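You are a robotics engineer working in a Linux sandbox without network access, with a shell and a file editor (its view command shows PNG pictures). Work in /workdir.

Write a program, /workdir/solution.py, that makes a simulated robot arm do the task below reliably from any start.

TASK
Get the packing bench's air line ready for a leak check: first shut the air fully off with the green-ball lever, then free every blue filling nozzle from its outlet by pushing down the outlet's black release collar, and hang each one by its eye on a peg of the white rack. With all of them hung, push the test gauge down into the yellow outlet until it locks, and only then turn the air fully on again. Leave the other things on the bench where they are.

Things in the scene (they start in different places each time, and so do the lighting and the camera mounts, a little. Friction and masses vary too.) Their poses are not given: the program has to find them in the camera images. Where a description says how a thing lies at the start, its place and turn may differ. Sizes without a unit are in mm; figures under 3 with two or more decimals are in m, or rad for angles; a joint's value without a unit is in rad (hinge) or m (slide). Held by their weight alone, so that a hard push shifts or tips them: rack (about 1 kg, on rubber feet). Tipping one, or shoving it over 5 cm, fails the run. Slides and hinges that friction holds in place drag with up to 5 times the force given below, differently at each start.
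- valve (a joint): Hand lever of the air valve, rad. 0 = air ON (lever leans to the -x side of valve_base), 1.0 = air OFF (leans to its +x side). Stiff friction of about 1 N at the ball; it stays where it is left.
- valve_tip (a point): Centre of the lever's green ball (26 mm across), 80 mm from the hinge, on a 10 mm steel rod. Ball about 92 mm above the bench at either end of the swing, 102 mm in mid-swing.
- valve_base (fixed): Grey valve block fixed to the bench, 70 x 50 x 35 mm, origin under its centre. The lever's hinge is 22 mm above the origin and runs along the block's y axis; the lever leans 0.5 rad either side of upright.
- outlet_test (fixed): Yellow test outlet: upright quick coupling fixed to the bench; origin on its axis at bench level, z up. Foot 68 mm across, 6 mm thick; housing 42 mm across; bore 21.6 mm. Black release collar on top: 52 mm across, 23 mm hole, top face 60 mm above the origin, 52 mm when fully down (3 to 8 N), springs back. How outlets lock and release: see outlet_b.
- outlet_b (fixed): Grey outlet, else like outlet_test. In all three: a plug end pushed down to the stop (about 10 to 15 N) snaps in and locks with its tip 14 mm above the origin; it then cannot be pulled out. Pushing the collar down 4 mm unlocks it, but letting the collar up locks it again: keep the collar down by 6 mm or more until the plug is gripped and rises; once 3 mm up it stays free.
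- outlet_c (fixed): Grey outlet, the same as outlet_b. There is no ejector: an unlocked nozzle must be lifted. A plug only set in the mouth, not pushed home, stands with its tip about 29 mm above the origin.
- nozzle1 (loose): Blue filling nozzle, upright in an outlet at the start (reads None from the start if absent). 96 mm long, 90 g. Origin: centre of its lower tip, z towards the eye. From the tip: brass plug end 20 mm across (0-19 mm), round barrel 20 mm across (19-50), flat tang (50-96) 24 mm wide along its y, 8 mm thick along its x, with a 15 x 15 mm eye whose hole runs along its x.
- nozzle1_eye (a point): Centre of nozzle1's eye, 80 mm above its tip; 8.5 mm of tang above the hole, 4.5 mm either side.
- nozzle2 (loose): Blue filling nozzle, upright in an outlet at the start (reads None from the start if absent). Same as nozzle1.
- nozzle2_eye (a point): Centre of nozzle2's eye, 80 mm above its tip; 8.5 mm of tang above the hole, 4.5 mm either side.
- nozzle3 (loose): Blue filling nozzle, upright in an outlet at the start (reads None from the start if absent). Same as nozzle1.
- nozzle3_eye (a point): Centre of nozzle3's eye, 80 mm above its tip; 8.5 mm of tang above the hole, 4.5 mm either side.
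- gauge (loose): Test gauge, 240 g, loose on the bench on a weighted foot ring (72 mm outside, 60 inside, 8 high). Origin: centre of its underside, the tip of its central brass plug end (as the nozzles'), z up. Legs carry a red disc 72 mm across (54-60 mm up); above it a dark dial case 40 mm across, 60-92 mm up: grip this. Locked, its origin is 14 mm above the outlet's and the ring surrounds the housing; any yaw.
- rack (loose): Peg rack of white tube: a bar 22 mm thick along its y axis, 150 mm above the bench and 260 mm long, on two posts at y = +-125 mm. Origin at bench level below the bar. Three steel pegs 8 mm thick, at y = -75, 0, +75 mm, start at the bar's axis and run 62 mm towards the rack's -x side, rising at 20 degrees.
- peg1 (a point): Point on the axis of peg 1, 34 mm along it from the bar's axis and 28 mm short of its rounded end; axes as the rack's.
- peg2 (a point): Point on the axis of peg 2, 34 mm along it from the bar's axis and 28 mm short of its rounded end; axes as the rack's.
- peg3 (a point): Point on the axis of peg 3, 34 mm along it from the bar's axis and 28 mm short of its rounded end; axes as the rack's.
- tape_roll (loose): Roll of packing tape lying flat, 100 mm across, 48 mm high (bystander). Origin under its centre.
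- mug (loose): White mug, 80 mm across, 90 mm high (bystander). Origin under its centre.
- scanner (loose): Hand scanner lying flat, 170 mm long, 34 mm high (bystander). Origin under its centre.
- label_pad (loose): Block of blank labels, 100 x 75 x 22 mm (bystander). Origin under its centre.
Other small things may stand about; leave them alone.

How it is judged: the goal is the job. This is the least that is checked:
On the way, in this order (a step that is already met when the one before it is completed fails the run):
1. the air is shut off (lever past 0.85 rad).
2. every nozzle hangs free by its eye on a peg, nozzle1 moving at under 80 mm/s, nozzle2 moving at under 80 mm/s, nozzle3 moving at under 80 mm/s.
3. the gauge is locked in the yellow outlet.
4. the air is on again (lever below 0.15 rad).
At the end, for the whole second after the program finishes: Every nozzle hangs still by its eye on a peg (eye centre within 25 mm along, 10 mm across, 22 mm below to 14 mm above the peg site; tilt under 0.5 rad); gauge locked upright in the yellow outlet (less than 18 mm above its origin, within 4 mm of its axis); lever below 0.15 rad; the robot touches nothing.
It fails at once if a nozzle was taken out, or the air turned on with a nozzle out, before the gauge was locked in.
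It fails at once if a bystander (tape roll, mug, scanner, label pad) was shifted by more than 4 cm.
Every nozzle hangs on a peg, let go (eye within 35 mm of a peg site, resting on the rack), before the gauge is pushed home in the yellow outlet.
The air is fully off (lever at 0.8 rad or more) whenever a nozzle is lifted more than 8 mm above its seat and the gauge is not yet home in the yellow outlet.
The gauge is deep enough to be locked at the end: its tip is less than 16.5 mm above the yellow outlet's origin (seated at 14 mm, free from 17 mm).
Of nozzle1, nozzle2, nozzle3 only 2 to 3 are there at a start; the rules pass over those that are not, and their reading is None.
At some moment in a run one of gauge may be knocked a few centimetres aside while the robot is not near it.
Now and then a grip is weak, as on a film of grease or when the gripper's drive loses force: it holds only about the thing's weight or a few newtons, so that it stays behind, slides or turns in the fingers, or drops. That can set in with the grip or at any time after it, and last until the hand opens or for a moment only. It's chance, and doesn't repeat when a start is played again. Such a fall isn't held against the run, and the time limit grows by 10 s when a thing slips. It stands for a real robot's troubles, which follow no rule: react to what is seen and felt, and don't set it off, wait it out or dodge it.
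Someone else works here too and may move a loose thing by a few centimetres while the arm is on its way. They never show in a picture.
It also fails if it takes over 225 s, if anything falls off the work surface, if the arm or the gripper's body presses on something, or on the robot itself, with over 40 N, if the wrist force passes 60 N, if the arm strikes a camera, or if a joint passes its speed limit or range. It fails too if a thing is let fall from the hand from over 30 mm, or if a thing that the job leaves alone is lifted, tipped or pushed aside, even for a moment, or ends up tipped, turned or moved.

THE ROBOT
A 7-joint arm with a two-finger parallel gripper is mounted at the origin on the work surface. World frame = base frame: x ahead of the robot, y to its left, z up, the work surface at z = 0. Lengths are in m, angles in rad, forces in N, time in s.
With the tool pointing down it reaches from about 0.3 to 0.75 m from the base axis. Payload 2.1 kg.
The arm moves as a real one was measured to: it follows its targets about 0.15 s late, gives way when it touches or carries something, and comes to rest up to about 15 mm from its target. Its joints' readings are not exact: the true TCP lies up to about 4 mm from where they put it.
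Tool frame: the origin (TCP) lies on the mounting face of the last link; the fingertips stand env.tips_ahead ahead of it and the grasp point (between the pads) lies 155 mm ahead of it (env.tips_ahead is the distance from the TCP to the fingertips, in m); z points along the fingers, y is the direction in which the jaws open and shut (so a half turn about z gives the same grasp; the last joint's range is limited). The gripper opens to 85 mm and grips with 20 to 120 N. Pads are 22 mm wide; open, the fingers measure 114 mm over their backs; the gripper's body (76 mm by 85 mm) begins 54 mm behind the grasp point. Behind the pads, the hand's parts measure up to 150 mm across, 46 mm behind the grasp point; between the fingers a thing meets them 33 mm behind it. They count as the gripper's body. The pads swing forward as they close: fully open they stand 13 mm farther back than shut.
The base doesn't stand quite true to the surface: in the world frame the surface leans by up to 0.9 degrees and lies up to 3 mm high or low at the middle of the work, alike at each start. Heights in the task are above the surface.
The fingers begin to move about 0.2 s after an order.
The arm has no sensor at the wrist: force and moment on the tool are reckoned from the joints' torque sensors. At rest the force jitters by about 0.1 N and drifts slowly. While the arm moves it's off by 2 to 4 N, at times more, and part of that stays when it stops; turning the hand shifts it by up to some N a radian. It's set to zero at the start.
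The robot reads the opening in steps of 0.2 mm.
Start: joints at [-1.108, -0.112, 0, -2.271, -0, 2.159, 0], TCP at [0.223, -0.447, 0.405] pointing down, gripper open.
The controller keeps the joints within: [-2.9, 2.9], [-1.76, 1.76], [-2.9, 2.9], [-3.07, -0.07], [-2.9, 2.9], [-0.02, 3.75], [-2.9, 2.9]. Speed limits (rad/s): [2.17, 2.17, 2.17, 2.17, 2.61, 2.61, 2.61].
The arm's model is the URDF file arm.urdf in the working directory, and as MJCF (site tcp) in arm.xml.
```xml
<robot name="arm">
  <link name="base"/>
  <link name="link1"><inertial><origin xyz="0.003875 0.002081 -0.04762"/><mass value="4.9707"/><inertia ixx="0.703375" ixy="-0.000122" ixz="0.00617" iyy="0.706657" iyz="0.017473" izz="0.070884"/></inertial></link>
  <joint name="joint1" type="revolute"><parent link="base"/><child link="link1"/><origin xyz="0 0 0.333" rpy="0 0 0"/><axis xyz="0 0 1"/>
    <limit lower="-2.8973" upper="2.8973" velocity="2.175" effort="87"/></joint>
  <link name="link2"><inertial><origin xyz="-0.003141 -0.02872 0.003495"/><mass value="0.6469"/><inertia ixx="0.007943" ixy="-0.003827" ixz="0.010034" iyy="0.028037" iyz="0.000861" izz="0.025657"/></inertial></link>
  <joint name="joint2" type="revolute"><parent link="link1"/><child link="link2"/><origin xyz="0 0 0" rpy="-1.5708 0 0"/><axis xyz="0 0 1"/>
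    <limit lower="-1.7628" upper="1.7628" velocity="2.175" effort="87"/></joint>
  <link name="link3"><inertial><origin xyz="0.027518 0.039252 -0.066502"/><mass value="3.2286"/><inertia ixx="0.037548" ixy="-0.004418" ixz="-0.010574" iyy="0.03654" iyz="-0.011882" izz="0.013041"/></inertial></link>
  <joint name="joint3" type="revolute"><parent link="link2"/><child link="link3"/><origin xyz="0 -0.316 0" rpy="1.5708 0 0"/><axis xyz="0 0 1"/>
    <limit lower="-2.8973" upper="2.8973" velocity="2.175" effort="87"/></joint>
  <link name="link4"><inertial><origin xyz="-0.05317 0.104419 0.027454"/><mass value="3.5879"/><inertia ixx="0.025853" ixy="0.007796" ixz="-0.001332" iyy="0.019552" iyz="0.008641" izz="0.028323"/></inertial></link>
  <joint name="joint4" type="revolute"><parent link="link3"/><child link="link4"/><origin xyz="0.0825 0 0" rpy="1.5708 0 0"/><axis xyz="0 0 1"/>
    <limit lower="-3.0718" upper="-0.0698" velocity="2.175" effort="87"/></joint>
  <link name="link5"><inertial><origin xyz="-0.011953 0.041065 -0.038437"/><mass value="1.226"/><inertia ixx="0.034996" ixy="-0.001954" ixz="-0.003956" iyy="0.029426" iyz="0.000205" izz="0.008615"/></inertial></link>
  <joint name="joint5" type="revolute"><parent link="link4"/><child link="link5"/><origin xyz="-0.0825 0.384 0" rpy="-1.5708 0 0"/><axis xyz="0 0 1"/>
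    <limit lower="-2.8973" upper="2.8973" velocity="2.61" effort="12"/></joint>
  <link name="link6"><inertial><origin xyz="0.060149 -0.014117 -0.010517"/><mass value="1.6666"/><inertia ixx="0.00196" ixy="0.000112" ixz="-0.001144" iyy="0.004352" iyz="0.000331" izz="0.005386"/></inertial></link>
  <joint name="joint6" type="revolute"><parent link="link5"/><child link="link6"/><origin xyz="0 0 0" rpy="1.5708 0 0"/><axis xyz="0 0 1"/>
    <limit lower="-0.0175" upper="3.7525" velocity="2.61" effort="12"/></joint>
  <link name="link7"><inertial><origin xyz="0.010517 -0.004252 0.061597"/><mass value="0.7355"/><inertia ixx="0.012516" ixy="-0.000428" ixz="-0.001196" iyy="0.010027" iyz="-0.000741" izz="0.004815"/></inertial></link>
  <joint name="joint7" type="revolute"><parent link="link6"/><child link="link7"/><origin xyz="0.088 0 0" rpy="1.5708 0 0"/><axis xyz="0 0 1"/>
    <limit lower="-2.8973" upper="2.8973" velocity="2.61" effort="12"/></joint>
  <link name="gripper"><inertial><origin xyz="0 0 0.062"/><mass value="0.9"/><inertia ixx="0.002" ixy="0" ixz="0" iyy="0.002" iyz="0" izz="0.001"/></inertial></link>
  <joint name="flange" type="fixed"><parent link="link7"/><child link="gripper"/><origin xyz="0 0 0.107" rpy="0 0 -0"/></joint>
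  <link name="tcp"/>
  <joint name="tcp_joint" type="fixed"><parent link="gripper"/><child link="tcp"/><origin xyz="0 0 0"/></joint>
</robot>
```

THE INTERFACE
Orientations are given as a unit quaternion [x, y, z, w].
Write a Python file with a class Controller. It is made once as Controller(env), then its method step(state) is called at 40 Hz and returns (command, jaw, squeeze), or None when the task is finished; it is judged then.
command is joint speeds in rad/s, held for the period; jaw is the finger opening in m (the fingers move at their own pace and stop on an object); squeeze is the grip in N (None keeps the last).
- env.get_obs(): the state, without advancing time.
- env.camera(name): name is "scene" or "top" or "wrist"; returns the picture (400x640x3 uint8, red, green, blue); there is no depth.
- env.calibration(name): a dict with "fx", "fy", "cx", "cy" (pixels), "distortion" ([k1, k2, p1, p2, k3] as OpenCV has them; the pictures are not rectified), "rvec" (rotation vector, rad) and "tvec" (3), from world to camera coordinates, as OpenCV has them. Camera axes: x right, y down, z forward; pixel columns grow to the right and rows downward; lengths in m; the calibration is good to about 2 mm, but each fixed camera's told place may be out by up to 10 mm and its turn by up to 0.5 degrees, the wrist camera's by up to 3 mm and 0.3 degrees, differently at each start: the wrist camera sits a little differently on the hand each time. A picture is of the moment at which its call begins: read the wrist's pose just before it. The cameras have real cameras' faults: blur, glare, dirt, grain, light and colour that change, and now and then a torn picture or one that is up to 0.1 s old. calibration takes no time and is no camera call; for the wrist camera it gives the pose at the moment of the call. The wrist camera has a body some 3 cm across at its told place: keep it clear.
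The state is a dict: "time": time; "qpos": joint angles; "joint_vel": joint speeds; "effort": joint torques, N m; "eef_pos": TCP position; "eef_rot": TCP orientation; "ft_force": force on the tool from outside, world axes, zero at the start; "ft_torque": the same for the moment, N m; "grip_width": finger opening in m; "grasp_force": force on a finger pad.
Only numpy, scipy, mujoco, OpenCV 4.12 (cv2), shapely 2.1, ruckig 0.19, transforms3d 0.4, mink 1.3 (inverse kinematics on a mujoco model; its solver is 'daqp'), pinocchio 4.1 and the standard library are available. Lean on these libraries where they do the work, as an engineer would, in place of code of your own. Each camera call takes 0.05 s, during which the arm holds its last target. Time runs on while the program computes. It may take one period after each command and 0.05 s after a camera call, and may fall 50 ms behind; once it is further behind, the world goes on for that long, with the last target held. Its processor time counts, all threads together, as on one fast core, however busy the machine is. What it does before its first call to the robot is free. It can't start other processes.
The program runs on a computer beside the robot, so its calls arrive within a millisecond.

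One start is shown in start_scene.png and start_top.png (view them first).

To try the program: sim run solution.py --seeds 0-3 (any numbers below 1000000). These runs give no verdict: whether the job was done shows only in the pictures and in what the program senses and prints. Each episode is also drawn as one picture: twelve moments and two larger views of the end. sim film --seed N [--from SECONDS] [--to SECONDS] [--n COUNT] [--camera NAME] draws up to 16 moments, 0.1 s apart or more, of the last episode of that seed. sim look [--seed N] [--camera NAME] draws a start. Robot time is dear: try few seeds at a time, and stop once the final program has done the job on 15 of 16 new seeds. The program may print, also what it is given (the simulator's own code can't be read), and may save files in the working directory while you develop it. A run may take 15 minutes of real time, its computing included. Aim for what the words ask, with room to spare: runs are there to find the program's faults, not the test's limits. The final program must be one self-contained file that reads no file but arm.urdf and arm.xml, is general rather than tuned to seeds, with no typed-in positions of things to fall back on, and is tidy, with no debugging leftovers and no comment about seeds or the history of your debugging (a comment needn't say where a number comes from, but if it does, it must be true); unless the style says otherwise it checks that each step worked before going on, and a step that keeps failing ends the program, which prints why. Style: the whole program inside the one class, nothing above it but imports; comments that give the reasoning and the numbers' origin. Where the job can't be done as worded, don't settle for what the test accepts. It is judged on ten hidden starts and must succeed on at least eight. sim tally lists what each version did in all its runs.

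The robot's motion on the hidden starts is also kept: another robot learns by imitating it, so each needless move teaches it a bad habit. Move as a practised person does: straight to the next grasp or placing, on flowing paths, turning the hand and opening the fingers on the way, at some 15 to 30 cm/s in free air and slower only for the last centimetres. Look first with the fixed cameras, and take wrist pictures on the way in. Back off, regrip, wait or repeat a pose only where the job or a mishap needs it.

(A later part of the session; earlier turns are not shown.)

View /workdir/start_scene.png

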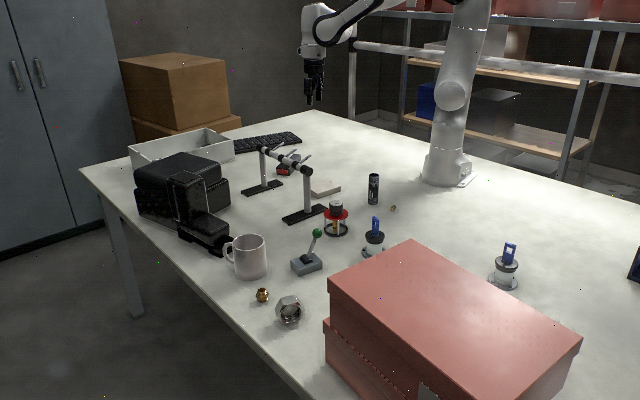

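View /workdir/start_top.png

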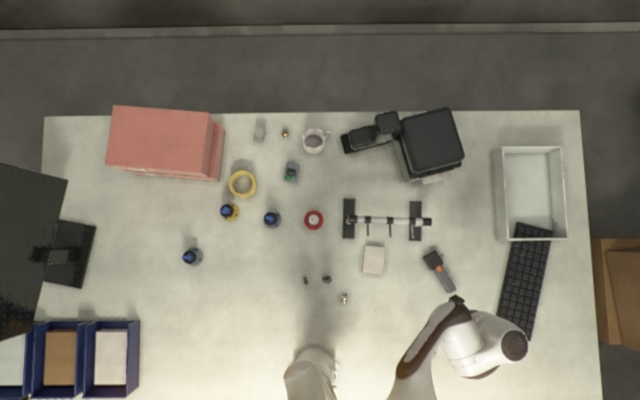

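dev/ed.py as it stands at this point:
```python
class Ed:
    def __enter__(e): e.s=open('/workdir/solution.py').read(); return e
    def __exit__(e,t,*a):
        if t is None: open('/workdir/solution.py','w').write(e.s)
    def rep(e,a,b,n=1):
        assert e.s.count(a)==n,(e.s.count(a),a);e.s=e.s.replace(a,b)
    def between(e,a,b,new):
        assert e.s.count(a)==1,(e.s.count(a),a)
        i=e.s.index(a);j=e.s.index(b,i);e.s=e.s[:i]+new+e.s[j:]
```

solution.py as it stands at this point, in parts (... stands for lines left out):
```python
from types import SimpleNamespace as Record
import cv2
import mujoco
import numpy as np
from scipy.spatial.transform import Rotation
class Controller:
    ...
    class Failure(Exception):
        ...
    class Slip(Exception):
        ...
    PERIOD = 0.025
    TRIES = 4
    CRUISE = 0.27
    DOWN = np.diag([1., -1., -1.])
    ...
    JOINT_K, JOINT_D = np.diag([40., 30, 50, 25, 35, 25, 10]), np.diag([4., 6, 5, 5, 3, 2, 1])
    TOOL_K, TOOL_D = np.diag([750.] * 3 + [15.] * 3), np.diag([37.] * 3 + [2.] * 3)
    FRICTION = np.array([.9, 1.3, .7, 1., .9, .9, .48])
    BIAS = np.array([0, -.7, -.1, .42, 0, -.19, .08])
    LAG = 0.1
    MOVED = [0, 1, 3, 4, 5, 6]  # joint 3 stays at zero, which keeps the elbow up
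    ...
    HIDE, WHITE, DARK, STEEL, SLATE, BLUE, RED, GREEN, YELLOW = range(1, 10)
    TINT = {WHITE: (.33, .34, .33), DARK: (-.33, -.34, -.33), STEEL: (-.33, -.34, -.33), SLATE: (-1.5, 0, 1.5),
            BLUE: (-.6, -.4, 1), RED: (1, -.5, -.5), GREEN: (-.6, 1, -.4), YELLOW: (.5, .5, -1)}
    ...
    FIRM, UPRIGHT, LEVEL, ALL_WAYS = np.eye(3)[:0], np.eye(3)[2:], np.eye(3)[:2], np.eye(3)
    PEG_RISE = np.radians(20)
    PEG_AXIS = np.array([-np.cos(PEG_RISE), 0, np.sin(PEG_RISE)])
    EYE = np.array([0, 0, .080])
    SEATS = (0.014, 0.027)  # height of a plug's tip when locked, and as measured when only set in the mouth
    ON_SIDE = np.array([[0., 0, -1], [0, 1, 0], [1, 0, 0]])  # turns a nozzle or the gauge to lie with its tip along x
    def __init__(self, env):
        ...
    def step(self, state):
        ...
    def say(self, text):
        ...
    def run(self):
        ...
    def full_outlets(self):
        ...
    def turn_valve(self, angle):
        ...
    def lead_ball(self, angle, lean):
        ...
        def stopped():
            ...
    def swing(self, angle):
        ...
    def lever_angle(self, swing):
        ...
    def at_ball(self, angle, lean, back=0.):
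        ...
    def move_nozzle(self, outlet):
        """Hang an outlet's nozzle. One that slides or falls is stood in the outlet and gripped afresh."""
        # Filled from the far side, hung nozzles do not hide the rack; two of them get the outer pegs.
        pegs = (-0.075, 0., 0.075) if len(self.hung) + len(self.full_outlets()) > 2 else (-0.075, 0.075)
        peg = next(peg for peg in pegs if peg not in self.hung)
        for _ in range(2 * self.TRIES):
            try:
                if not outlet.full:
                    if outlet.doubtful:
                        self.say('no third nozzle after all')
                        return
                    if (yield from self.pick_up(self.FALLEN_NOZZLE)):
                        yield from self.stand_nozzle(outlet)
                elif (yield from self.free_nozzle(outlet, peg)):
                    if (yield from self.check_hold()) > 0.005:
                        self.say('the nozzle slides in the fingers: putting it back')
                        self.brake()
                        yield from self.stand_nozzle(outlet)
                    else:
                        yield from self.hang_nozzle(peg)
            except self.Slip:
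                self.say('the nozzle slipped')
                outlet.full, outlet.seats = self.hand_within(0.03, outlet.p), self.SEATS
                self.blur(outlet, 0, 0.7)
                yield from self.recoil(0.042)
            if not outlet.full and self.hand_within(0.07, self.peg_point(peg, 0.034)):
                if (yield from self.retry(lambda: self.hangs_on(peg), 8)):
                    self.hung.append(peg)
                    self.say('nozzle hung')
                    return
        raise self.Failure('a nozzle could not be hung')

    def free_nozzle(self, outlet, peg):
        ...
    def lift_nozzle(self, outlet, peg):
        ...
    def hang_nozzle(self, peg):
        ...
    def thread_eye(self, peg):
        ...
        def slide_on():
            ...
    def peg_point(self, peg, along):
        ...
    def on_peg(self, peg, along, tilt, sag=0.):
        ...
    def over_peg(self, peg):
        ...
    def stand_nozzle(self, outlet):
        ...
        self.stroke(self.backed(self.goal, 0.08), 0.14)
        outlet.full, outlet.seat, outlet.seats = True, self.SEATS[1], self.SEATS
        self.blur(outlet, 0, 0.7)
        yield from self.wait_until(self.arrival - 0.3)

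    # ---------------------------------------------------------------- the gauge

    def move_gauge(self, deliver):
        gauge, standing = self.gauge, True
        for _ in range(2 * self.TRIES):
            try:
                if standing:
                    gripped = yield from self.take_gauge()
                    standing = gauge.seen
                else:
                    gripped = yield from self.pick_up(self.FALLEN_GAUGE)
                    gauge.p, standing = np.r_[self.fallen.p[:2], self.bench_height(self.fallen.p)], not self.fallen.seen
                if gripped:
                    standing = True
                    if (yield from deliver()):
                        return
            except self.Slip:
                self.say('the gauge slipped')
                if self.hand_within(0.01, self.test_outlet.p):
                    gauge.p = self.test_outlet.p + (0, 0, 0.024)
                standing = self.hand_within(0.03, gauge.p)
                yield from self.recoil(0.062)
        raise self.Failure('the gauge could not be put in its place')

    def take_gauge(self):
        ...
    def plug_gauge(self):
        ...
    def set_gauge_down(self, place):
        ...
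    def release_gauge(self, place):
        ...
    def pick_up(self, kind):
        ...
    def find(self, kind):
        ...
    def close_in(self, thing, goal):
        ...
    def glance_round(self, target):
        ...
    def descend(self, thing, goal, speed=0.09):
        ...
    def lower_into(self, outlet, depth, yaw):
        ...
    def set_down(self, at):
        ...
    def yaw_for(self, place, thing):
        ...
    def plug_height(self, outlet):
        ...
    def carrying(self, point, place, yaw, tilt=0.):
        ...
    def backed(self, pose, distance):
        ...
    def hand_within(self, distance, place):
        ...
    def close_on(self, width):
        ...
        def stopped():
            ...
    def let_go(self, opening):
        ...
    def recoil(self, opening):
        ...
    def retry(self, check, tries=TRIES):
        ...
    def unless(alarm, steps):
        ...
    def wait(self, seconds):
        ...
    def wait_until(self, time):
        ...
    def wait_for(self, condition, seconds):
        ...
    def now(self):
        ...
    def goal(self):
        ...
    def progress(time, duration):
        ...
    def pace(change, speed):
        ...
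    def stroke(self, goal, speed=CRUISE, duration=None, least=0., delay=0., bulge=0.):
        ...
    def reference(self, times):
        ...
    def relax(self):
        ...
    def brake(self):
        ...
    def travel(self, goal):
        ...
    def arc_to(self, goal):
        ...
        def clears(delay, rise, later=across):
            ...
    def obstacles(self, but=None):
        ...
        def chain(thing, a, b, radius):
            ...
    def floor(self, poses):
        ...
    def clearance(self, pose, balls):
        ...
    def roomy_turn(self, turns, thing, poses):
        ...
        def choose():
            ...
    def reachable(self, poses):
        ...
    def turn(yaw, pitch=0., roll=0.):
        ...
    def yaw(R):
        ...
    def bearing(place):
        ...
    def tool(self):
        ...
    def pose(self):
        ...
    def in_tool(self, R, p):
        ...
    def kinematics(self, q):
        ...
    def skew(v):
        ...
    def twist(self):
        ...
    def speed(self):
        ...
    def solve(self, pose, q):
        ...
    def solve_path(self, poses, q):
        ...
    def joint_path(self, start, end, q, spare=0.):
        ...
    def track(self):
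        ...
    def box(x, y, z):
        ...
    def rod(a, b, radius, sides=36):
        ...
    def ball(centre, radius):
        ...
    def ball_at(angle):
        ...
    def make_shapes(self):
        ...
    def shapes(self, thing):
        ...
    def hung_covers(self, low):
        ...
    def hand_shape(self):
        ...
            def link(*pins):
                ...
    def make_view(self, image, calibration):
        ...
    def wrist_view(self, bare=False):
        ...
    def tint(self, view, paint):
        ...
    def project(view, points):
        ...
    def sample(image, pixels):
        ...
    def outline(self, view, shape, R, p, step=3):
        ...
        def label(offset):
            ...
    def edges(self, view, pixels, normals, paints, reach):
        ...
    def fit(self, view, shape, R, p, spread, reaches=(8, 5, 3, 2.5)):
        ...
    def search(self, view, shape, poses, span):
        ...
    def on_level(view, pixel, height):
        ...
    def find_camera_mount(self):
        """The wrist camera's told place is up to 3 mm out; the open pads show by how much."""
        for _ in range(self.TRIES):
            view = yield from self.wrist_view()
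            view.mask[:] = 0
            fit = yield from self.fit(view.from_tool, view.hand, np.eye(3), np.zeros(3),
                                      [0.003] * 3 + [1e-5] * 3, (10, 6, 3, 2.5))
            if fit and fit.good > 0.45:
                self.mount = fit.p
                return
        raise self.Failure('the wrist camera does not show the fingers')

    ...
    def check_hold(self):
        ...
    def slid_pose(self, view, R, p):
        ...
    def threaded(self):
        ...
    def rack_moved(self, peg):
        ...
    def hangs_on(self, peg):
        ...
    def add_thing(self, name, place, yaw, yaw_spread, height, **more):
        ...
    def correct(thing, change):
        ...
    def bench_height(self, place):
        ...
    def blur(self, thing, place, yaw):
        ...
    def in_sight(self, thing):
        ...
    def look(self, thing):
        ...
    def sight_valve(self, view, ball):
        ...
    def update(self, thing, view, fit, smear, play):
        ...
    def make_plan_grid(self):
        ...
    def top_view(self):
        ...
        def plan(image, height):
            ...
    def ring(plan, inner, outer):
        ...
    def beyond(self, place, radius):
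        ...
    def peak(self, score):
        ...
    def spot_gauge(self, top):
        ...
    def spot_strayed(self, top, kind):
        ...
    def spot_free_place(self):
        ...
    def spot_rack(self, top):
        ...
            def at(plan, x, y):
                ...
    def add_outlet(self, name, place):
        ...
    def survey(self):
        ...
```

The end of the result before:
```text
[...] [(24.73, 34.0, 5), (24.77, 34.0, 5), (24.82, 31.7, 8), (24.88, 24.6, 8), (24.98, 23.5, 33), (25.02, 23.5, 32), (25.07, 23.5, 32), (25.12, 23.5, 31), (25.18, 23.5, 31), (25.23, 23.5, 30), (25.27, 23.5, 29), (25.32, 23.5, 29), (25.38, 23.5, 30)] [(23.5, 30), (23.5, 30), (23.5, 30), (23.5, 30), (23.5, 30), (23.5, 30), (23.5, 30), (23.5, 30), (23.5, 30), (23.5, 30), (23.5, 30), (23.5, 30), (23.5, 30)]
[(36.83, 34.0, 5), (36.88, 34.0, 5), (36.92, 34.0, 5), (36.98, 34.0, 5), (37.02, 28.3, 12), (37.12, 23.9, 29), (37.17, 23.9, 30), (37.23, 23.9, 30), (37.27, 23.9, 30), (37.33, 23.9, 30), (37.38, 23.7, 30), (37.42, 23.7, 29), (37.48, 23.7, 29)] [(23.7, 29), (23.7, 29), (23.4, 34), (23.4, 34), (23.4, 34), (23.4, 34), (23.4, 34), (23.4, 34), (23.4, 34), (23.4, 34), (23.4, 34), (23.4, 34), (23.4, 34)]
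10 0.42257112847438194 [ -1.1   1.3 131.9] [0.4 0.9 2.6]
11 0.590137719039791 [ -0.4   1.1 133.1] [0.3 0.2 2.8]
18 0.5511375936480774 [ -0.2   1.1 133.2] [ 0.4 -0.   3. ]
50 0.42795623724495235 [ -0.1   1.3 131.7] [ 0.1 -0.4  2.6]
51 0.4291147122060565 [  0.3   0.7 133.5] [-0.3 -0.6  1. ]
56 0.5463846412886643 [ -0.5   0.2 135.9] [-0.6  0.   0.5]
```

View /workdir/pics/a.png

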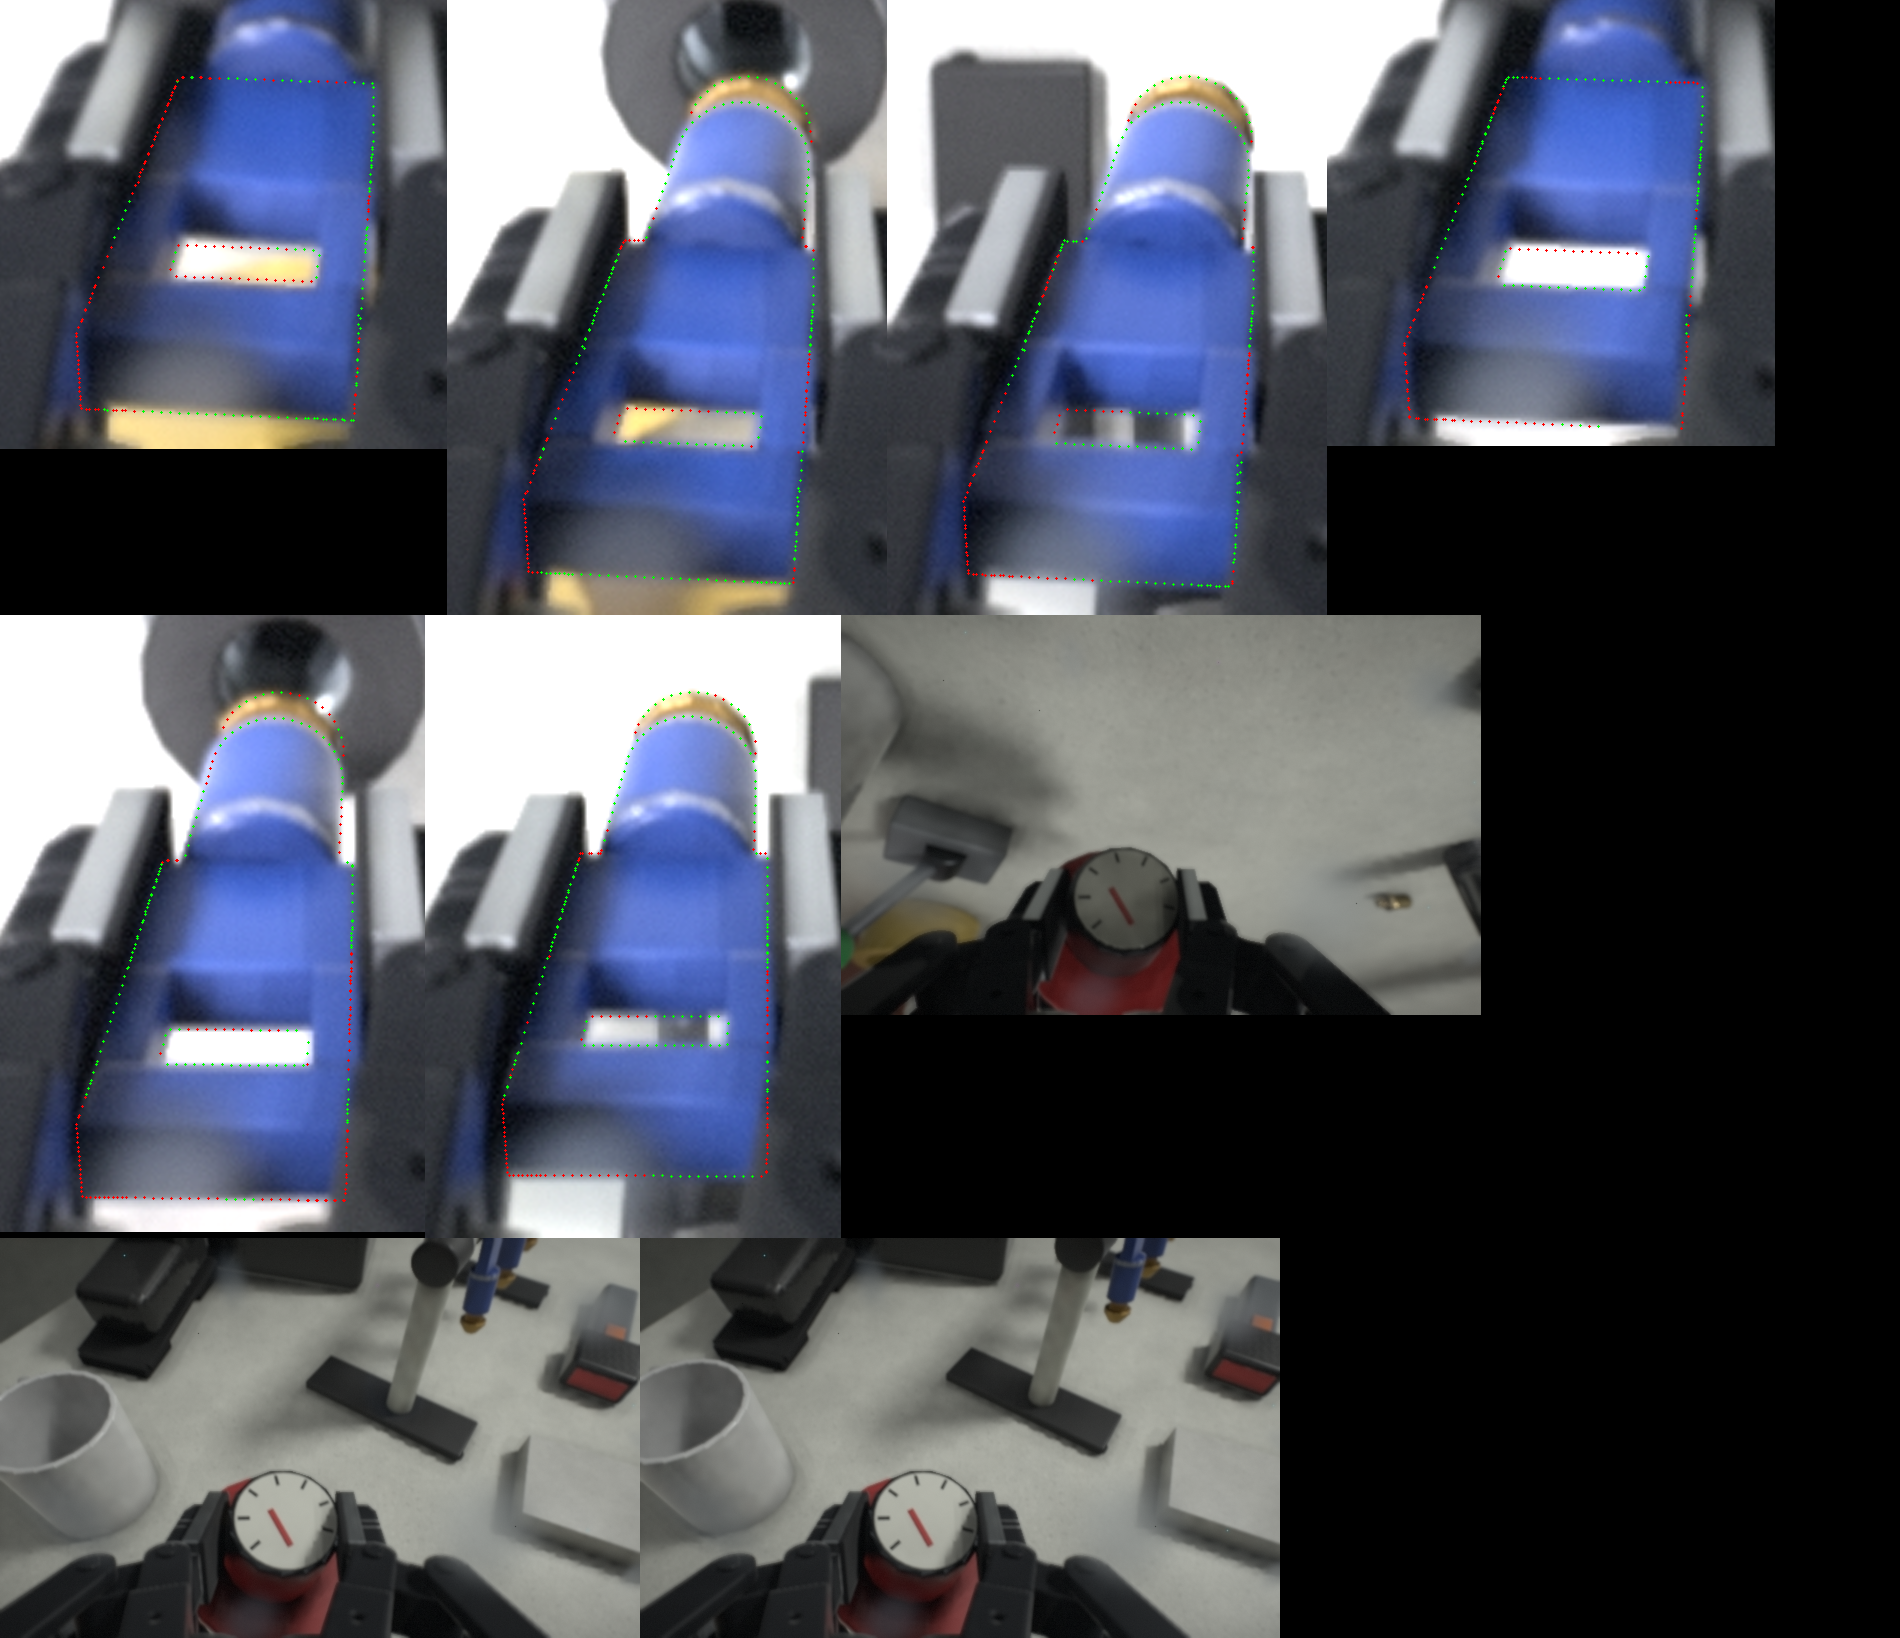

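```bash
cd /workdir && python3 - <<'EOF'
import sys;sys.path.insert(0,'dev')
from ed import Ed
with Ed() as e:
    e.between("    def move_gauge(self","            except self.Slip:\n                self.say('the gauge slipped')",'''    def move_gauge(self, deliver):
        """Take the gauge and deliver it. If it has toppled, it is first stood up in the open."""
        gauge, standing = self.gauge, True
        for _ in range(2 * self.TRIES):
            try:
                if standing:
                    if (yield from self.take_gauge()) and (yield from deliver()):
                        return
                    standing = gauge.seen
                elif (yield from self.pick_up(self.FALLEN_GAUGE)):
                    standing = yield from self.set_gauge_down(self.spot_free_place())
                else:
                    gauge.p = np.r_[self.fallen.p[:2], self.bench_height(self.fallen.p)]
                    standing = not self.fallen.seen
''')
    e.rep("        raise self.Failure('the wrist camera does not show the fingers')\n","        self.say('the wrist camera does not show the pads well: keeping to its told place')\n")
EOF
sed -n 1,640p solution.py; awk 'length>125' solution.py | wc -l; wc -l solution.py; python3 -m pyflakes solution.py
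```

```text
from types import SimpleNamespace as Record

import cv2
import mujoco
import numpy as np
from scipy.spatial.transform import Rotation


class Controller:
    """Air off, nozzles onto the rack, gauge into the yellow outlet, air on.

    The job is one generator that yields once per control period. The top camera finds things
    roughly; on the way in, their outlines are fitted to wrist pictures and filtered. Motion is a
    sum of overlapping smooth strokes, so corners round off and corrections blend in.

    A hand pose is (x, y, z, yaw, pitch, roll) of the point between the shut fingertips, with all
    angles zero when the hand points down and its camera is on the robot's side. Shapes are
    written in mm; everything else is in m, rad, N and s.
    """

    class Failure(Exception):
        """A step kept failing, or cannot be done safely."""

    class Slip(Exception):
        """The held thing has left the fingers."""

    PERIOD = 0.025
    TRIES = 4
    CRUISE = 0.27
    DOWN = np.diag([1., -1., -1.])

    # The arm as fitted to a recording of free moves: joint and Cartesian springs and dampers
    # towards the target, dry friction and a steady torque in each joint, and a dead time.
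    JOINT_K, JOINT_D = np.diag([40., 30, 50, 25, 35, 25, 10]), np.diag([4., 6, 5, 5, 3, 2, 1])
    TOOL_K, TOOL_D = np.diag([750.] * 3 + [15.] * 3), np.diag([37.] * 3 + [2.] * 3)
    FRICTION = np.array([.9, 1.3, .7, 1., .9, .9, .48])
    BIAS = np.array([0, -.7, -.1, .42, 0, -.19, .08])
    LAG = 0.1
    MOVED = [0, 1, 3, 4, 5, 6]  # joint 3 stays at zero, which keeps the elbow up

    # Paints of a shape's parts. HIDE only covers others; the rest have an RGB weighting in which
    # they are brighter than their surroundings.
    HIDE, WHITE, DARK, STEEL, SLATE, BLUE, RED, GREEN, YELLOW = range(1, 10)
    TINT = {WHITE: (.33, .34, .33), DARK: (-.33, -.34, -.33), STEEL: (-.33, -.34, -.33), SLATE: (-1.5, 0, 1.5),
            BLUE: (-.6, -.4, 1), RED: (1, -.5, -.5), GREEN: (-.6, 1, -.4), YELLOW: (.5, .5, -1)}

    # Directions in which the hand may be told to yield.
    FIRM, UPRIGHT, LEVEL, ALL_WAYS = np.eye(3)[:0], np.eye(3)[2:], np.eye(3)[:2], np.eye(3)

    PEG_RISE = np.radians(20)
    PEG_AXIS = np.array([-np.cos(PEG_RISE), 0, np.sin(PEG_RISE)])
    EYE = np.array([0, 0, .080])
    SEATS = (0.014, 0.027)  # height of a plug's tip when locked, and as measured when only set in the mouth
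    ON_SIDE = np.array([[0., 0, -1], [0, 1, 0], [1, 0, 0]])  # turns a nozzle or the gauge to lie with its tip along x

    def __init__(self, env):
        self.env = env
        cv2.setNumThreads(1)
        self.model = mujoco.MjModel.from_xml_path('arm.xml')
        self.data = mujoco.MjData(self.model)
        self.tip = np.array([0, 0, env.tips_ahead])
        self.state = self.target = None
        self.jaw, self.squeeze = 0.085, 20.
        self.strokes, self.arrival, self.lead = [], 0., 0.
        self.integral, self.anti_friction = np.zeros(7), np.zeros(7)
        self.push, self.push_now = np.zeros(3), np.zeros(3)
        self.soft = self.FIRM
        self.force = np.zeros(3)
        self.mount, self.lens = np.zeros(3), np.zeros(6)
        self.things, self.held, self.fallen, self.hung = [], None, None, []
        self.make_shapes()
        self.make_plan_grid()
        self.job = self.run()

    def step(self, state):
        self.state = state
        self.force += 0.35 * (state['ft_force'] - self.force)
        try:
            if self.held and state['grip_width'] < 0.005:
                self.held = None
                self.job.throw(self.Slip())
            else:
                next(self.job)
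        except StopIteration:
            return None
        except self.Failure as why:
            print(f'Stopped at {self.now:.1f} s: {why}')
            return None
        return self.track(), self.jaw, self.squeeze

    def say(self, text):
        print(f'{self.now:5.1f} s  {text}')

    # ---------------------------------------------------------------- the job

    def run(self):
        self.target = self.state['qpos'].copy()
        self.solved = self.target.copy()
        self.last = self.state
        self.base = self.pose()
        self.survey()
        yield from self.find_camera_mount()
        yield from self.turn_valve(1.)
        x, y, _ = (self.gauge.p - self.rack.p) @ self.rack.R
        if -0.115 < x < 0.04 and abs(y) < 0.125:
            self.say('the gauge stands where the nozzles must pass: moving it aside')
            yield from self.move_gauge(lambda: self.set_gauge_down(self.spot_free_place()))
        while self.full_outlets():
            outlet = min(self.full_outlets(), key=lambda o: np.linalg.norm(o.p - self.goal[:3]))
            yield from self.move_nozzle(outlet)
        yield from self.move_gauge(self.plug_gauge)
        yield from self.turn_valve(0.)
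        yield from self.wait_until(self.arrival + self.LAG)
        self.say('done')

    def full_outlets(self):
        return [outlet for outlet in self.outlets if outlet.full]

    # ---------------------------------------------------------------- the valve

    def turn_valve(self, angle):
        """Grip the ball and lead it along its arc to the stop."""
        ball = self.lever
        for _ in range(self.TRIES):
            self.jaw, self.squeeze = 0.044, 25.
            best_lean = self.roomy_turn([(0, 0, roll) for roll in (0, .2, -.2, .4, -.4)], ball,
                                        lambda lean: [self.at_ball(a, lean) for a in (0, .5, 1)])
            if not (yield from self.close_in(ball, lambda: self.at_ball(ball.angle, best_lean(), 0.036))):
                raise self.Failure('the wrist camera does not show the green ball')
            lean = best_lean()
            yield from self.descend(ball, lambda: self.at_ball(ball.angle, lean))
            yield from self.wait_until(self.arrival - 0.2)
            hinge = ball.p - self.swing(ball.angle)
            if (yield from self.close_on(0.025)):
                yield from self.lead_ball(angle, lean)
            yield from self.let_go(0.044)
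            self.stroke(self.at_ball(ball.angle, lean, 0.065), 0.16)
            yield from self.wait(0.25)
            self.blur(ball, 0.02, 0)
            if (yield from self.retry(lambda: self.look(ball))):
                ball.angle = self.lever_angle(ball.p - hinge)
                if abs(ball.angle - angle) < 0.1:
                    self.say(f'air {"off" if angle else "on"}, lever at {ball.angle:.2f} rad')
                    return
            self.say('the lever is not at its stop')
        raise self.Failure('the lever would not go to its stop')

    def lead_ball(self, angle, lean):
        """Swing the gripped ball, aiming a little past the stop: the arm is soft and lags under the drag."""
        ball, hinge = self.lever, self.lever.p - self.swing(self.lever.angle)
        sign, axes, rest = np.sign(angle - ball.angle), self.turn(ball.yaw).T, self.force.copy()
        start, middle, end = (self.at_ball(a, lean) for a in np.linspace(ball.angle, angle + 0.08 * sign, 3))
        in_hand = lambda: self.lever_angle(ball.p + self.pose()[:3] - start[:3] - hinge)

        def stopped():
            left, drag = sign * (angle - in_hand()), sign * (rest - self.force) @ axes[0]
            return left < 0.005 or left < 0.08 and self.speed() < 0.004 or drag > 14 or self.state['grip_width'] < 0.015
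        self.soft = axes[1:]
        self.stroke(end, 0.11, bulge=(middle - (start + end) / 2)[2])
        yield from self.wait_for(stopped, self.arrival - self.now + 0.5)
        ball.angle = in_hand()
        ball.p = hinge + self.swing(ball.angle)
        self.relax()

    def swing(self, angle):
        """From the valve's origin to its ball."""
        return self.turn(self.lever.yaw) @ self.ball_at(angle) / 1000

    def lever_angle(self, swing):
        return float(np.clip(0.5 + np.arcsin(np.clip(swing @ self.turn(self.lever.yaw)[:, 0] / 0.08, -1, 1)), 0, 1))

    def at_ball(self, angle, lean, back=0.):
        """Hand pose with the fingertips 12 mm past the ball's centre when the lever is at this angle."""
        centre = self.lever.p - self.swing(self.lever.angle) + self.swing(angle)
        return self.backed(np.r_[centre, np.add(lean, (self.lever.yaw, 0, 0))], back - 0.012)

    # ---------------------------------------------------------------- the nozzles

    def move_nozzle(self, outlet):
        """Hang an outlet's nozzle. One that slides or falls is stood in the outlet and gripped afresh."""
        # Filled from the far side, hung nozzles do not hide the rack; two of them get the outer pegs.
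        pegs = (-0.075, 0., 0.075) if len(self.hung) + len(self.full_outlets()) > 2 else (-0.075, 0.075)
        peg = next(peg for peg in pegs if peg not in self.hung)
        for _ in range(2 * self.TRIES):
            try:
                if not outlet.full:
                    if outlet.doubtful:
                        self.say('no third nozzle after all')
                        return
                    if (yield from self.pick_up(self.FALLEN_NOZZLE)):
                        yield from self.stand_nozzle(outlet)
                elif (yield from self.free_nozzle(outlet, peg)):
                    if (yield from self.check_hold()) > 0.005:
                        self.say('the nozzle slides in the fingers: putting it back')
                        self.brake()
                        yield from self.stand_nozzle(outlet)
                    else:
                        yield from self.hang_nozzle(peg)
            except self.Slip:
                self.say('the nozzle slipped')
                outlet.full, outlet.seats = self.hand_within(0.03, outlet.p), self.SEATS
                self.blur(outlet, 0, 0.7)
                yield from self.recoil(0.042)
            if not outlet.full and self.hand_within(0.07, self.peg_point(peg, 0.034)):
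                if (yield from self.retry(lambda: self.hangs_on(peg), 8)):
                    self.hung.append(peg)
                    self.say('nozzle hung')
                    return
        raise self.Failure('a nozzle could not be hung')

    def free_nozzle(self, outlet, peg):
        """Press the collar with the fingertips astride the tang, shut them on its edges, set off for the peg.

        Gripping the edges leaves the eye open between the fingers, ready to be threaded.
        """
        self.jaw, self.squeeze = 0.034, 30.
        yaw = lambda: self.yaw(outlet.R) if outlet.seen else np.clip(self.goal[3], -0.5, 0.9)
        above = lambda height: np.r_[outlet.p + outlet.R[:, 2] * height, yaw(), 0, 0]
        if not (yield from self.close_in(outlet, lambda: above(outlet.seat + 0.115))):
            self.say('the wrist camera shows no nozzle in the outlet')
            outlet.full = False
            return False
        yield from self.descend(outlet, lambda: above(outlet.seat + 0.039))
        rest = self.force[2]
        if (yield from self.wait_for(lambda: self.force[2] - rest > 12, self.arrival - self.now - 0.3)):
            self.say('the fingers met something above the collar')
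            self.relax()
            self.blur(outlet, 0.005, 0.5)
            return False
        if outlet.seat < 0.02:
            # The collar's spring takes up to 8 N; more than that at a standstill means it is fully down.
            self.soft, self.push[2] = self.UPRIGHT, -10
            yield from self.wait_until(self.arrival + 0.1)
            if not (yield from self.wait_for(lambda: self.force[2] - rest > 8 and self.speed() < 0.003, 0.6)):
                self.push[2] = -16
                yield from self.wait(0.3)
        else:
            yield from self.wait_until(self.arrival)
        outlet.full = yield from self.close_on(0.024)
        if outlet.full:
            # With the collar down, 38 mm of the nozzle stick out past the fingertips.
            self.held = Record(shape=self.NOZZLE, R=self.DOWN, p=self.tip + (0, 0, 0.038))
            outlet.doubtful = False
            self.relax()
            self.soft = self.LEVEL
            self.stroke(np.r_[outlet.p + outlet.R[:, 2] * 0.125, self.goal[3:]], 0.12)
            if (yield from self.unless(lambda: self.force[2] - rest < -10, self.lift_nozzle(outlet, peg))):
                return True
            self.say('the nozzle is still locked')
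            outlet.full, outlet.seats = True, self.SEATS[:1]
        elif not outlet.doubtful:
            self.say('the fingers missed the tang')
            outlet.full = True
            self.blur(outlet, 0.005, 0.7)
        self.relax()
        yield from self.let_go(0.034)
        return False

    def lift_nozzle(self, outlet, peg):
        # Its depth in the fingers is known now, so this picture fixes its place across the pads,
        # which later pictures could not tell from a slide.
        clear = self.now + 0.55
        view = yield from self.wrist_view(bare=True)
        fit = yield from self.fit(view.from_tool, self.TANG, self.held.R, self.held.p,
                                  (.003, .001, .0003 if outlet.seat < 0.02 else .002, .01, .01, .01), (10, 6, 3, 2.5))
        if fit and fit.good > 0.2:
            self.held.R, self.held.p = fit.R, fit.p
        yield from self.wait_until(clear)
        outlet.full = False
        yield from self.travel(self.over_peg(peg))
        yield from self.wait(0.35)
        self.soft = self.FIRM
        return True

    def hang_nozzle(self, peg):
        """The fingers only open once a picture shows the peg through the eye."""
        for _ in range(self.TRIES):
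            if not (yield from self.close_in(self.rack, lambda: self.over_peg(peg))):
                raise self.Failure('the wrist camera does not show the rack')
            rest = self.force.copy()
            bumped = lambda: np.linalg.norm(self.force - rest) > 7
            if (yield from self.unless(bumped, self.thread_eye(peg))):
                yield from self.let_go(0.042)
                self.stroke(self.goal + (0, 0, 0.085, 0, 0, 0), 0.18)
                yield from self.wait(0.4)
                return
            self.say('the eye is not on the peg: backing off')
            self.relax()
            back = 0.1 + (self.pose()[:3] - self.rack.p) @ self.rack.R[:, 0]
            self.stroke(self.goal + np.r_[max(back, 0) * self.rack.R @ self.PEG_AXIS, 0, 0, 0], 0.1)
            self.blur(self.rack, 0.02, 0.08)
            yield from self.wait_until(self.arrival - 0.2)
        raise self.Failure('the eye would not go over the peg')

    def thread_eye(self, peg):
        """Come down before the peg and slide onto it.

        The nozzle leans with the peg's rise, which opens the eye's play from 3 to 6 mm.
        """
        before = lambda: self.on_peg(peg, 0.088, 0.26)
        yield from self.descend(self.rack, before, 0.12)
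        yield from self.wait_until(self.arrival - 0.65)
        yield from self.check_hold()
        self.stroke(before(), least=0.45)
        yield from self.wait_until(self.arrival - 0.3)
< truncated lines 306-352 >
...(2 * self.TRIES):
            try:
                if standing:
                    if (yield from self.take_gauge()) and (yield from deliver()):
                        return
                    standing = gauge.seen
                elif (yield from self.pick_up(self.FALLEN_GAUGE)):
                    standing = yield from self.set_gauge_down(self.spot_free_place())
                else:
                    gauge.p = np.r_[self.fallen.p[:2], self.bench_height(self.fallen.p)]
                    standing = not self.fallen.seen
            except self.Slip:
                self.say('the gauge slipped')
                if self.hand_within(0.01, self.test_outlet.p):
                    gauge.p = self.test_outlet.p + (0, 0, 0.024)
                standing = self.hand_within(0.03, gauge.p)
                yield from self.recoil(0.062)
        raise self.Failure('the gauge could not be put in its place')

    def take_gauge(self):
        """Grip the dial case from above, or aslant where the rack is in the way."""
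        gauge = self.gauge
        gauge.seen = False
        self.blur(gauge, 0.02, 0)  # it may have been knocked aside
        self.jaw, self.squeeze = 0.062, 60.
        at = lambda turn, back=0.: self.backed(np.r_[gauge.p + gauge.R[:, 2] * 0.079, turn], back - 0.012)
        hover = lambda turn: at(turn, 0.05 + 0.07 * abs(np.sin(turn[1])))
        turns = [(yaw, pitch, 0) for pitch in (0, -.3, .3, -.6, -.85, -1.05) for yaw in (0, .2, -.2, .4, -.4, .8, -.8)]
        best_turn = self.roomy_turn(turns, gauge, lambda turn: [hover(turn), at(turn)])
        if not (yield from self.close_in(gauge, lambda: hover(best_turn()))):
            self.say('the gauge no longer stands there')
            return False
        turn = best_turn()
        yield from self.descend(gauge, lambda: at(turn))
        rest = self.force.copy()
        bumped = yield from self.wait_for(lambda: np.linalg.norm(self.force - rest) > 8, self.arrival - self.now - 0.2)
        if bumped or not (yield from self.close_on(0.039)):
            self.say('the fingers missed the gauge')
            self.relax()
            yield from self.let_go(0.062)
            self.stroke(hover(turn), 0.12)
            return False
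        R, p = self.in_tool(self.turn(turn[0]), gauge.p)
        self.held = Record(shape=self.HELD_GAUGE, R=R, p=p * (1, 0, 1))
        self.push[2] = 2.4  # its weight
        if not self.hand_within(0.01, self.test_outlet.p):
            self.stroke(hover(turn), 0.12)
            yield from self.wait_until(self.arrival - 0.5)
        return True

    def plug_gauge(self):
        outlet = self.test_outlet
        if not self.hand_within(0.01, outlet.p):
            yaw = self.yaw_for(outlet.p, outlet)
            yield from self.travel(self.carrying(np.zeros(3), outlet.p + (0, 0, 0.088), yaw))
            yield from self.wait(0.1)
            if (yield from self.check_hold()) > 0.007:
                self.say('the gauge slides in the fingers: setting it down')
                self.brake()
                yield from self.set_gauge_down(self.gauge.p)
                return False
            yield from self.lower_into(outlet, 0.012, yaw)
            yield from self.wait_until(self.arrival - 0.05)
        # It snaps in at 10 to 15 N, and then stands at 14 mm instead of 29.
        for push in (15, 22, 30):
            self.soft, self.push[2] = self.ALL_WAYS, -push
            yield from self.wait(0.4)
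            yield from self.wait_for(lambda: self.speed() < 0.003, 1.)
            yield from self.check_hold()
            if self.plug_height(outlet) < 0.02:
                self.say(f'gauge locked at {self.plug_height(outlet) * 1000:.0f} mm')
                self.relax()
                yield from self.release_gauge(outlet.p + (0, 0, 0.014))
                return True
        raise self.Failure('the gauge would not lock in the yellow outlet')

    def set_gauge_down(self, place):
        yaw = self.yaw_for(place, self.gauge)
        yield from self.set_down(lambda rise: self.carrying(np.zeros(3), place + (0, 0, rise), yaw))
        yield from self.release_gauge(place)
        return True

    def release_gauge(self, place):
        yield from self.let_go(0.058)
        self.gauge.p = place
        self.stroke(self.backed(self.goal, 0.045), 0.16)
        yield from self.wait(0.3)

    # ---------------------------------------------------------------- fallen things

    def pick_up(self, kind):
        """Find a thing lying on its side and grip it, leaning over its top so that the hand can stand it up."""
        place = yield from self.find(kind)
        thing = self.fallen = self.add_thing(f'fallen {kind.name}', place, 0, 1.5, kind.tip[2], kind=kind)
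        self.covariance[thing.index, thing.index][2, 2] += 0.01 ** 2  # it may lie on something
        opening, bearing = kind.width + 0.018, self.bearing(place)
        self.jaw, self.squeeze = opening, 60.
        above = lambda: np.r_[thing.p[:2], self.floor(np.r_[thing.p, bearing, 0, 0][None]) + kind.grip, bearing, 0, 0]
        if not (yield from self.close_in(thing, above)):
            self.say(f'the wrist camera shows no {thing.name}')
            return False
        # The camera goes over its top if it can, to be uppermost once it stands. A grip a little
        # askew will do, as the fingers roll a round thing straight.
        yaws = bearing + (self.yaw(thing.R) - bearing + np.array([np.pi, 0])) % (2 * np.pi) - np.pi
        grips = [(yaw + askew, -side * lean, side) for leans in ((0.6, 0.35), kind.other_leans)
                 for yaw, side in zip(yaws, (1, -1)) for lean in leans for askew in (0, 0.2, -0.2)]
        at = lambda grip, back=0.: self.backed(np.r_[thing.p + (0, 0, kind.grip), grip[:2], 0], back)
        yaw, pitch, side = grip = self.roomy_turn(grips, thing, lambda grip: [at(grip, 0.1), at(grip)])()
        yield from self.close_in(thing, lambda: at(grip, 0.1))
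        yield from self.descend(thing, lambda: at(grip))
        yield from self.wait_until(self.arrival - 0.5)
        self.soft, rest = self.UPRIGHT, self.force[2]
        if (yield from self.wait_for(lambda: self.force[2] - rest > 8, self.arrival - self.now)):
            self.relax()
        if not (yield from self.close_on(kind.width)):
            self.say(f'the fingers missed the {thing.name}')
            yield from self.recoil(opening)
            return False
        R, p = self.in_tool(self.turn(yaw) * (side, side, 1), thing.p)
        self.held = Record(shape=kind.held, R=R @ thing.roll, p=p * (1, 0, 1) + R @ kind.tip)
        self.soft, height = self.FIRM, self.pose()[2] - thing.p[2]
        self.stroke(self.backed(self.goal, 0.1), 0.12)
        yield from self.wait_until(self.arrival - 0.4)
        if side * pitch < -0.3:
            yield from self.check_hold()
            return True

        self.say('no room to lean over it: laying it down in the open')
        thing.p = self.spot_free_place()
        leaning = lambda heading: [at((self.bearing(thing.p) + heading, -0.6))]
        heading = self.roomy_turn((1.6, -1.6, 1., -1., 2.2, -2.2), thing, leaning)()
        yaw = self.bearing(thing.p) + heading - (side < 0) * np.copysign(np.pi, heading)
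        yield from self.set_down(lambda rise: np.r_[thing.p + (0, 0, height + rise), yaw, pitch, 0])
        yield from self.recoil(opening)
        return False

    def find(self, kind):
        """Draw the arm back for the top camera to find a strayed thing; swing aside if it still hides it."""
        bearing = self.bearing(self.goal)
        for swing in (0, -0.7, 0.7):
            yield from self.travel(np.r_[self.turn(bearing + swing)[:2, 0] * 0.35, 0.22, bearing + swing, 0, 0])
            yield from self.wait_until(self.arrival + self.LAG)
            place, strength = self.spot_strayed(self.top_view(), kind)
            if strength > 0.05:
                return place
        raise self.Failure(f'the top camera does not show where the {kind.name} went')

    # ---------------------------------------------------------------- shared steps

    def close_in(self, thing, goal):
        """Travel to goal(), steering by pictures of the thing; false if they do not show it.

        Returns as the hand starts to slow down, so that the next stroke can take over.
        """
        yield from self.travel(goal())
        self.blur(thing, 0.0015, 0.004)
        seen = missed = due = glance = 0
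        while missed < 6:
            left = self.arrival - self.now
            if seen >= 2 and left < 0.62:
                to_go = np.abs(self.goal - self.reference(np.array([self.now + 0.2]))[0])
                if left < 0.45 and to_go[:2].max() < 0.003 and to_go[3:].max() < 0.06:
                    return True
            elif self.now >= due and (left < 0.62 or left < 1.7 and self.in_sight(thing)):
                due = self.now + 0.22
                if (yield from self.look(thing)):
                    seen += 1
                    if np.abs(goal() - self.goal)[4:].max() > 0.25:
                        yield from self.travel(goal())
                    self.stroke(goal(), 0.15, least=max(0.4, self.arrival - self.now - 0.35))
                elif left < 0.62:
                    missed += 1
                continue
            elif self.now >= max(due, glance):
                glance = self.now + 0.3
                yield from self.glance_round(thing)
            yield
        return seen > 0

    def glance_round(self, target):
        """Use a spare moment on the way: the rack if the hand will need room beside it, or a nozzle still to come."""
        beside = [self.rack] * int(np.linalg.norm((target.p - self.rack.p)[:2]) < 0.27)
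        for thing in beside + [outlet for outlet in self.full_outlets() if not outlet.seen]:
            if thing is not target and self.in_sight(thing):
                yield from self.look(thing)
                return

    def descend(self, thing, goal, speed=0.09):
        """Start the last stretch to goal(), and trim it by one more picture."""
        self.stroke(goal(), speed)
        yield from self.wait(0.15)
        if (yield from self.look(thing)):
            self.stroke(goal(), least=0.5)

    def lower_into(self, outlet, depth, yaw):
        """Lower the held plug's tip into an outlet's mouth. If it lands on the collar, try round about."""
        over = lambda yaw, height, aside=(0, 0): self.carrying(np.zeros(3), outlet.p + outlet.R @ (*aside, height), yaw)
        if not (yield from self.close_in(outlet, lambda: over(yaw, 0.088))) and not outlet.seen:
            raise self.Failure(f'the wrist camera does not show the {outlet.name}')
        yield from self.check_hold()
        self.stroke(over(yaw, 0.088), least=0.35)
        for aside in 0.0035 * np.array([(0, 0), (1, 0), (-1, 0), (0, 1), (0, -1), (1, 1), (-1, -1), (1, -1), (-1, 1)]):
            if aside.any():
                self.say('the plug landed on the collar')
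                self.relax()
                self.soft = self.FIRM
                self.stroke(over(yaw, 0.072, aside), 0.05)
                yield from self.wait_until(self.arrival)
            self.stroke(over(yaw, depth, aside), 0.05)
            rest, end = self.force[2], self.arrival + 0.3
            reached = lambda height: self.wait_for(
                lambda: self.plug_height(outlet) < height or self.force[2] - rest > 9, end - self.now)
            yield from reached(0.062)
            self.soft = self.LEVEL  # from here the mouth guides it
            yield from reached(depth + 0.006)
            if self.plug_height(outlet) < max(0.046, depth + 0.006):
                return
        raise self.Failure(f'the plug would not enter the {outlet.name}')

    def set_down(self, at):
        """Carry the held thing to at(0), and lower it until the bench is felt."""
        yield from self.travel(at(0.03))
        yield from self.wait_until(self.arrival - 0.45)
        yield from self.check_hold()
        self.stroke(at(-0.006), 0.05)
        yield from self.wait(0.3)
        rest = self.force[2]
        yield from self.wait_for(lambda: self.force[2] - rest > 4, self.arrival - self.now + 0.2)
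        self.relax()

    def yaw_for(self, place, thing):
        """The hand's yaw for standing the held thing at a place, with as little turning as there is room for.

        A slanted hand keeps its turn to the arm, and never leans out over the bench's unsurveyed far side.
        """
        at = lambda yaw, height=0.: self.carrying(np.zeros(3), place + (0, 0, height), yaw)
        swing = self.bearing(place) - self.bearing(self.goal)
        first = self.goal[3] + swing * (abs(at(0)[4]) > 0.1)
        yaws = [first + 0.4 * k for k in sorted(range(-10, 11), key=abs)]
        inward = [yaw for yaw in yaws if self.turn(*at(yaw)[3:])[:2, 2] @ place[:2] < 0.1]
        return self.roomy_turn(inward, thing, lambda yaw: [at(yaw, 0.088), at(yaw, 0.014)])()

    def plug_height(self, outlet):
        R, p = self.tool()
        return (p + R @ self.held.p - outlet.p)[2]

    def carrying(self, point, place, yaw, tilt=0.):
        """Hand pose that puts a point of the held thing at a place, the thing tilted this much from upright."""
        up = self.DOWN @ self.held.R[:, 2]
        angles = yaw, tilt - np.arctan2(up[0], up[2]), 0
        offset = self.held.p + self.held.R @ point - self.tip
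        return np.r_[place - self.turn(*angles) @ self.DOWN @ offset, angles]

    def backed(self, pose, distance):
        """The pose, drawn back along the fingers."""
        return np.r_[pose[:3] + self.turn(*pose[3:])[:, 2] * distance, pose[3:]]

    def hand_within(self, distance, place):
        return np.linalg.norm(self.pose()[:2] - place[:2]) < distance

    def close_on(self, width):
        """Shut the fingers; true if they stop on something of about this width."""
        def stopped():
            gap = self.state['grip_width'] - width
            return gap < -0.008 or gap < 0.004 and self.state['grasp_force'] > 0.6 * self.squeeze
        self.jaw = 0.
        yield from self.wait(0.25)
        yield from self.wait_for(stopped, 0.6)
        return abs(self.state['grip_width'] - width) < 0.005

    def let_go(self, opening):
        self.jaw, self.held = opening, None
        self.push[:] = 0
        yield from self.wait_for(lambda: self.state['grip_width'] > opening - 0.008, 1.)
        self.soft = self.FIRM

    def recoil(self, opening):
        """With nothing left in the fingers: stop, open them and get clear of whatever is below."""
        self.brake()
        yield from self.let_go(opening)
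        if self.goal[2] < 0.15:
            self.stroke(self.backed(self.goal, 0.07), 0.15)
        yield from self.wait_until(self.arrival - 0.2)

    def retry(self, check, tries=TRIES):
        """A single picture may be torn, so a check that fails gets a few more."""
        for _ in range(tries):
            if (yield from check()):
                return True
2
1579 solution.py
```

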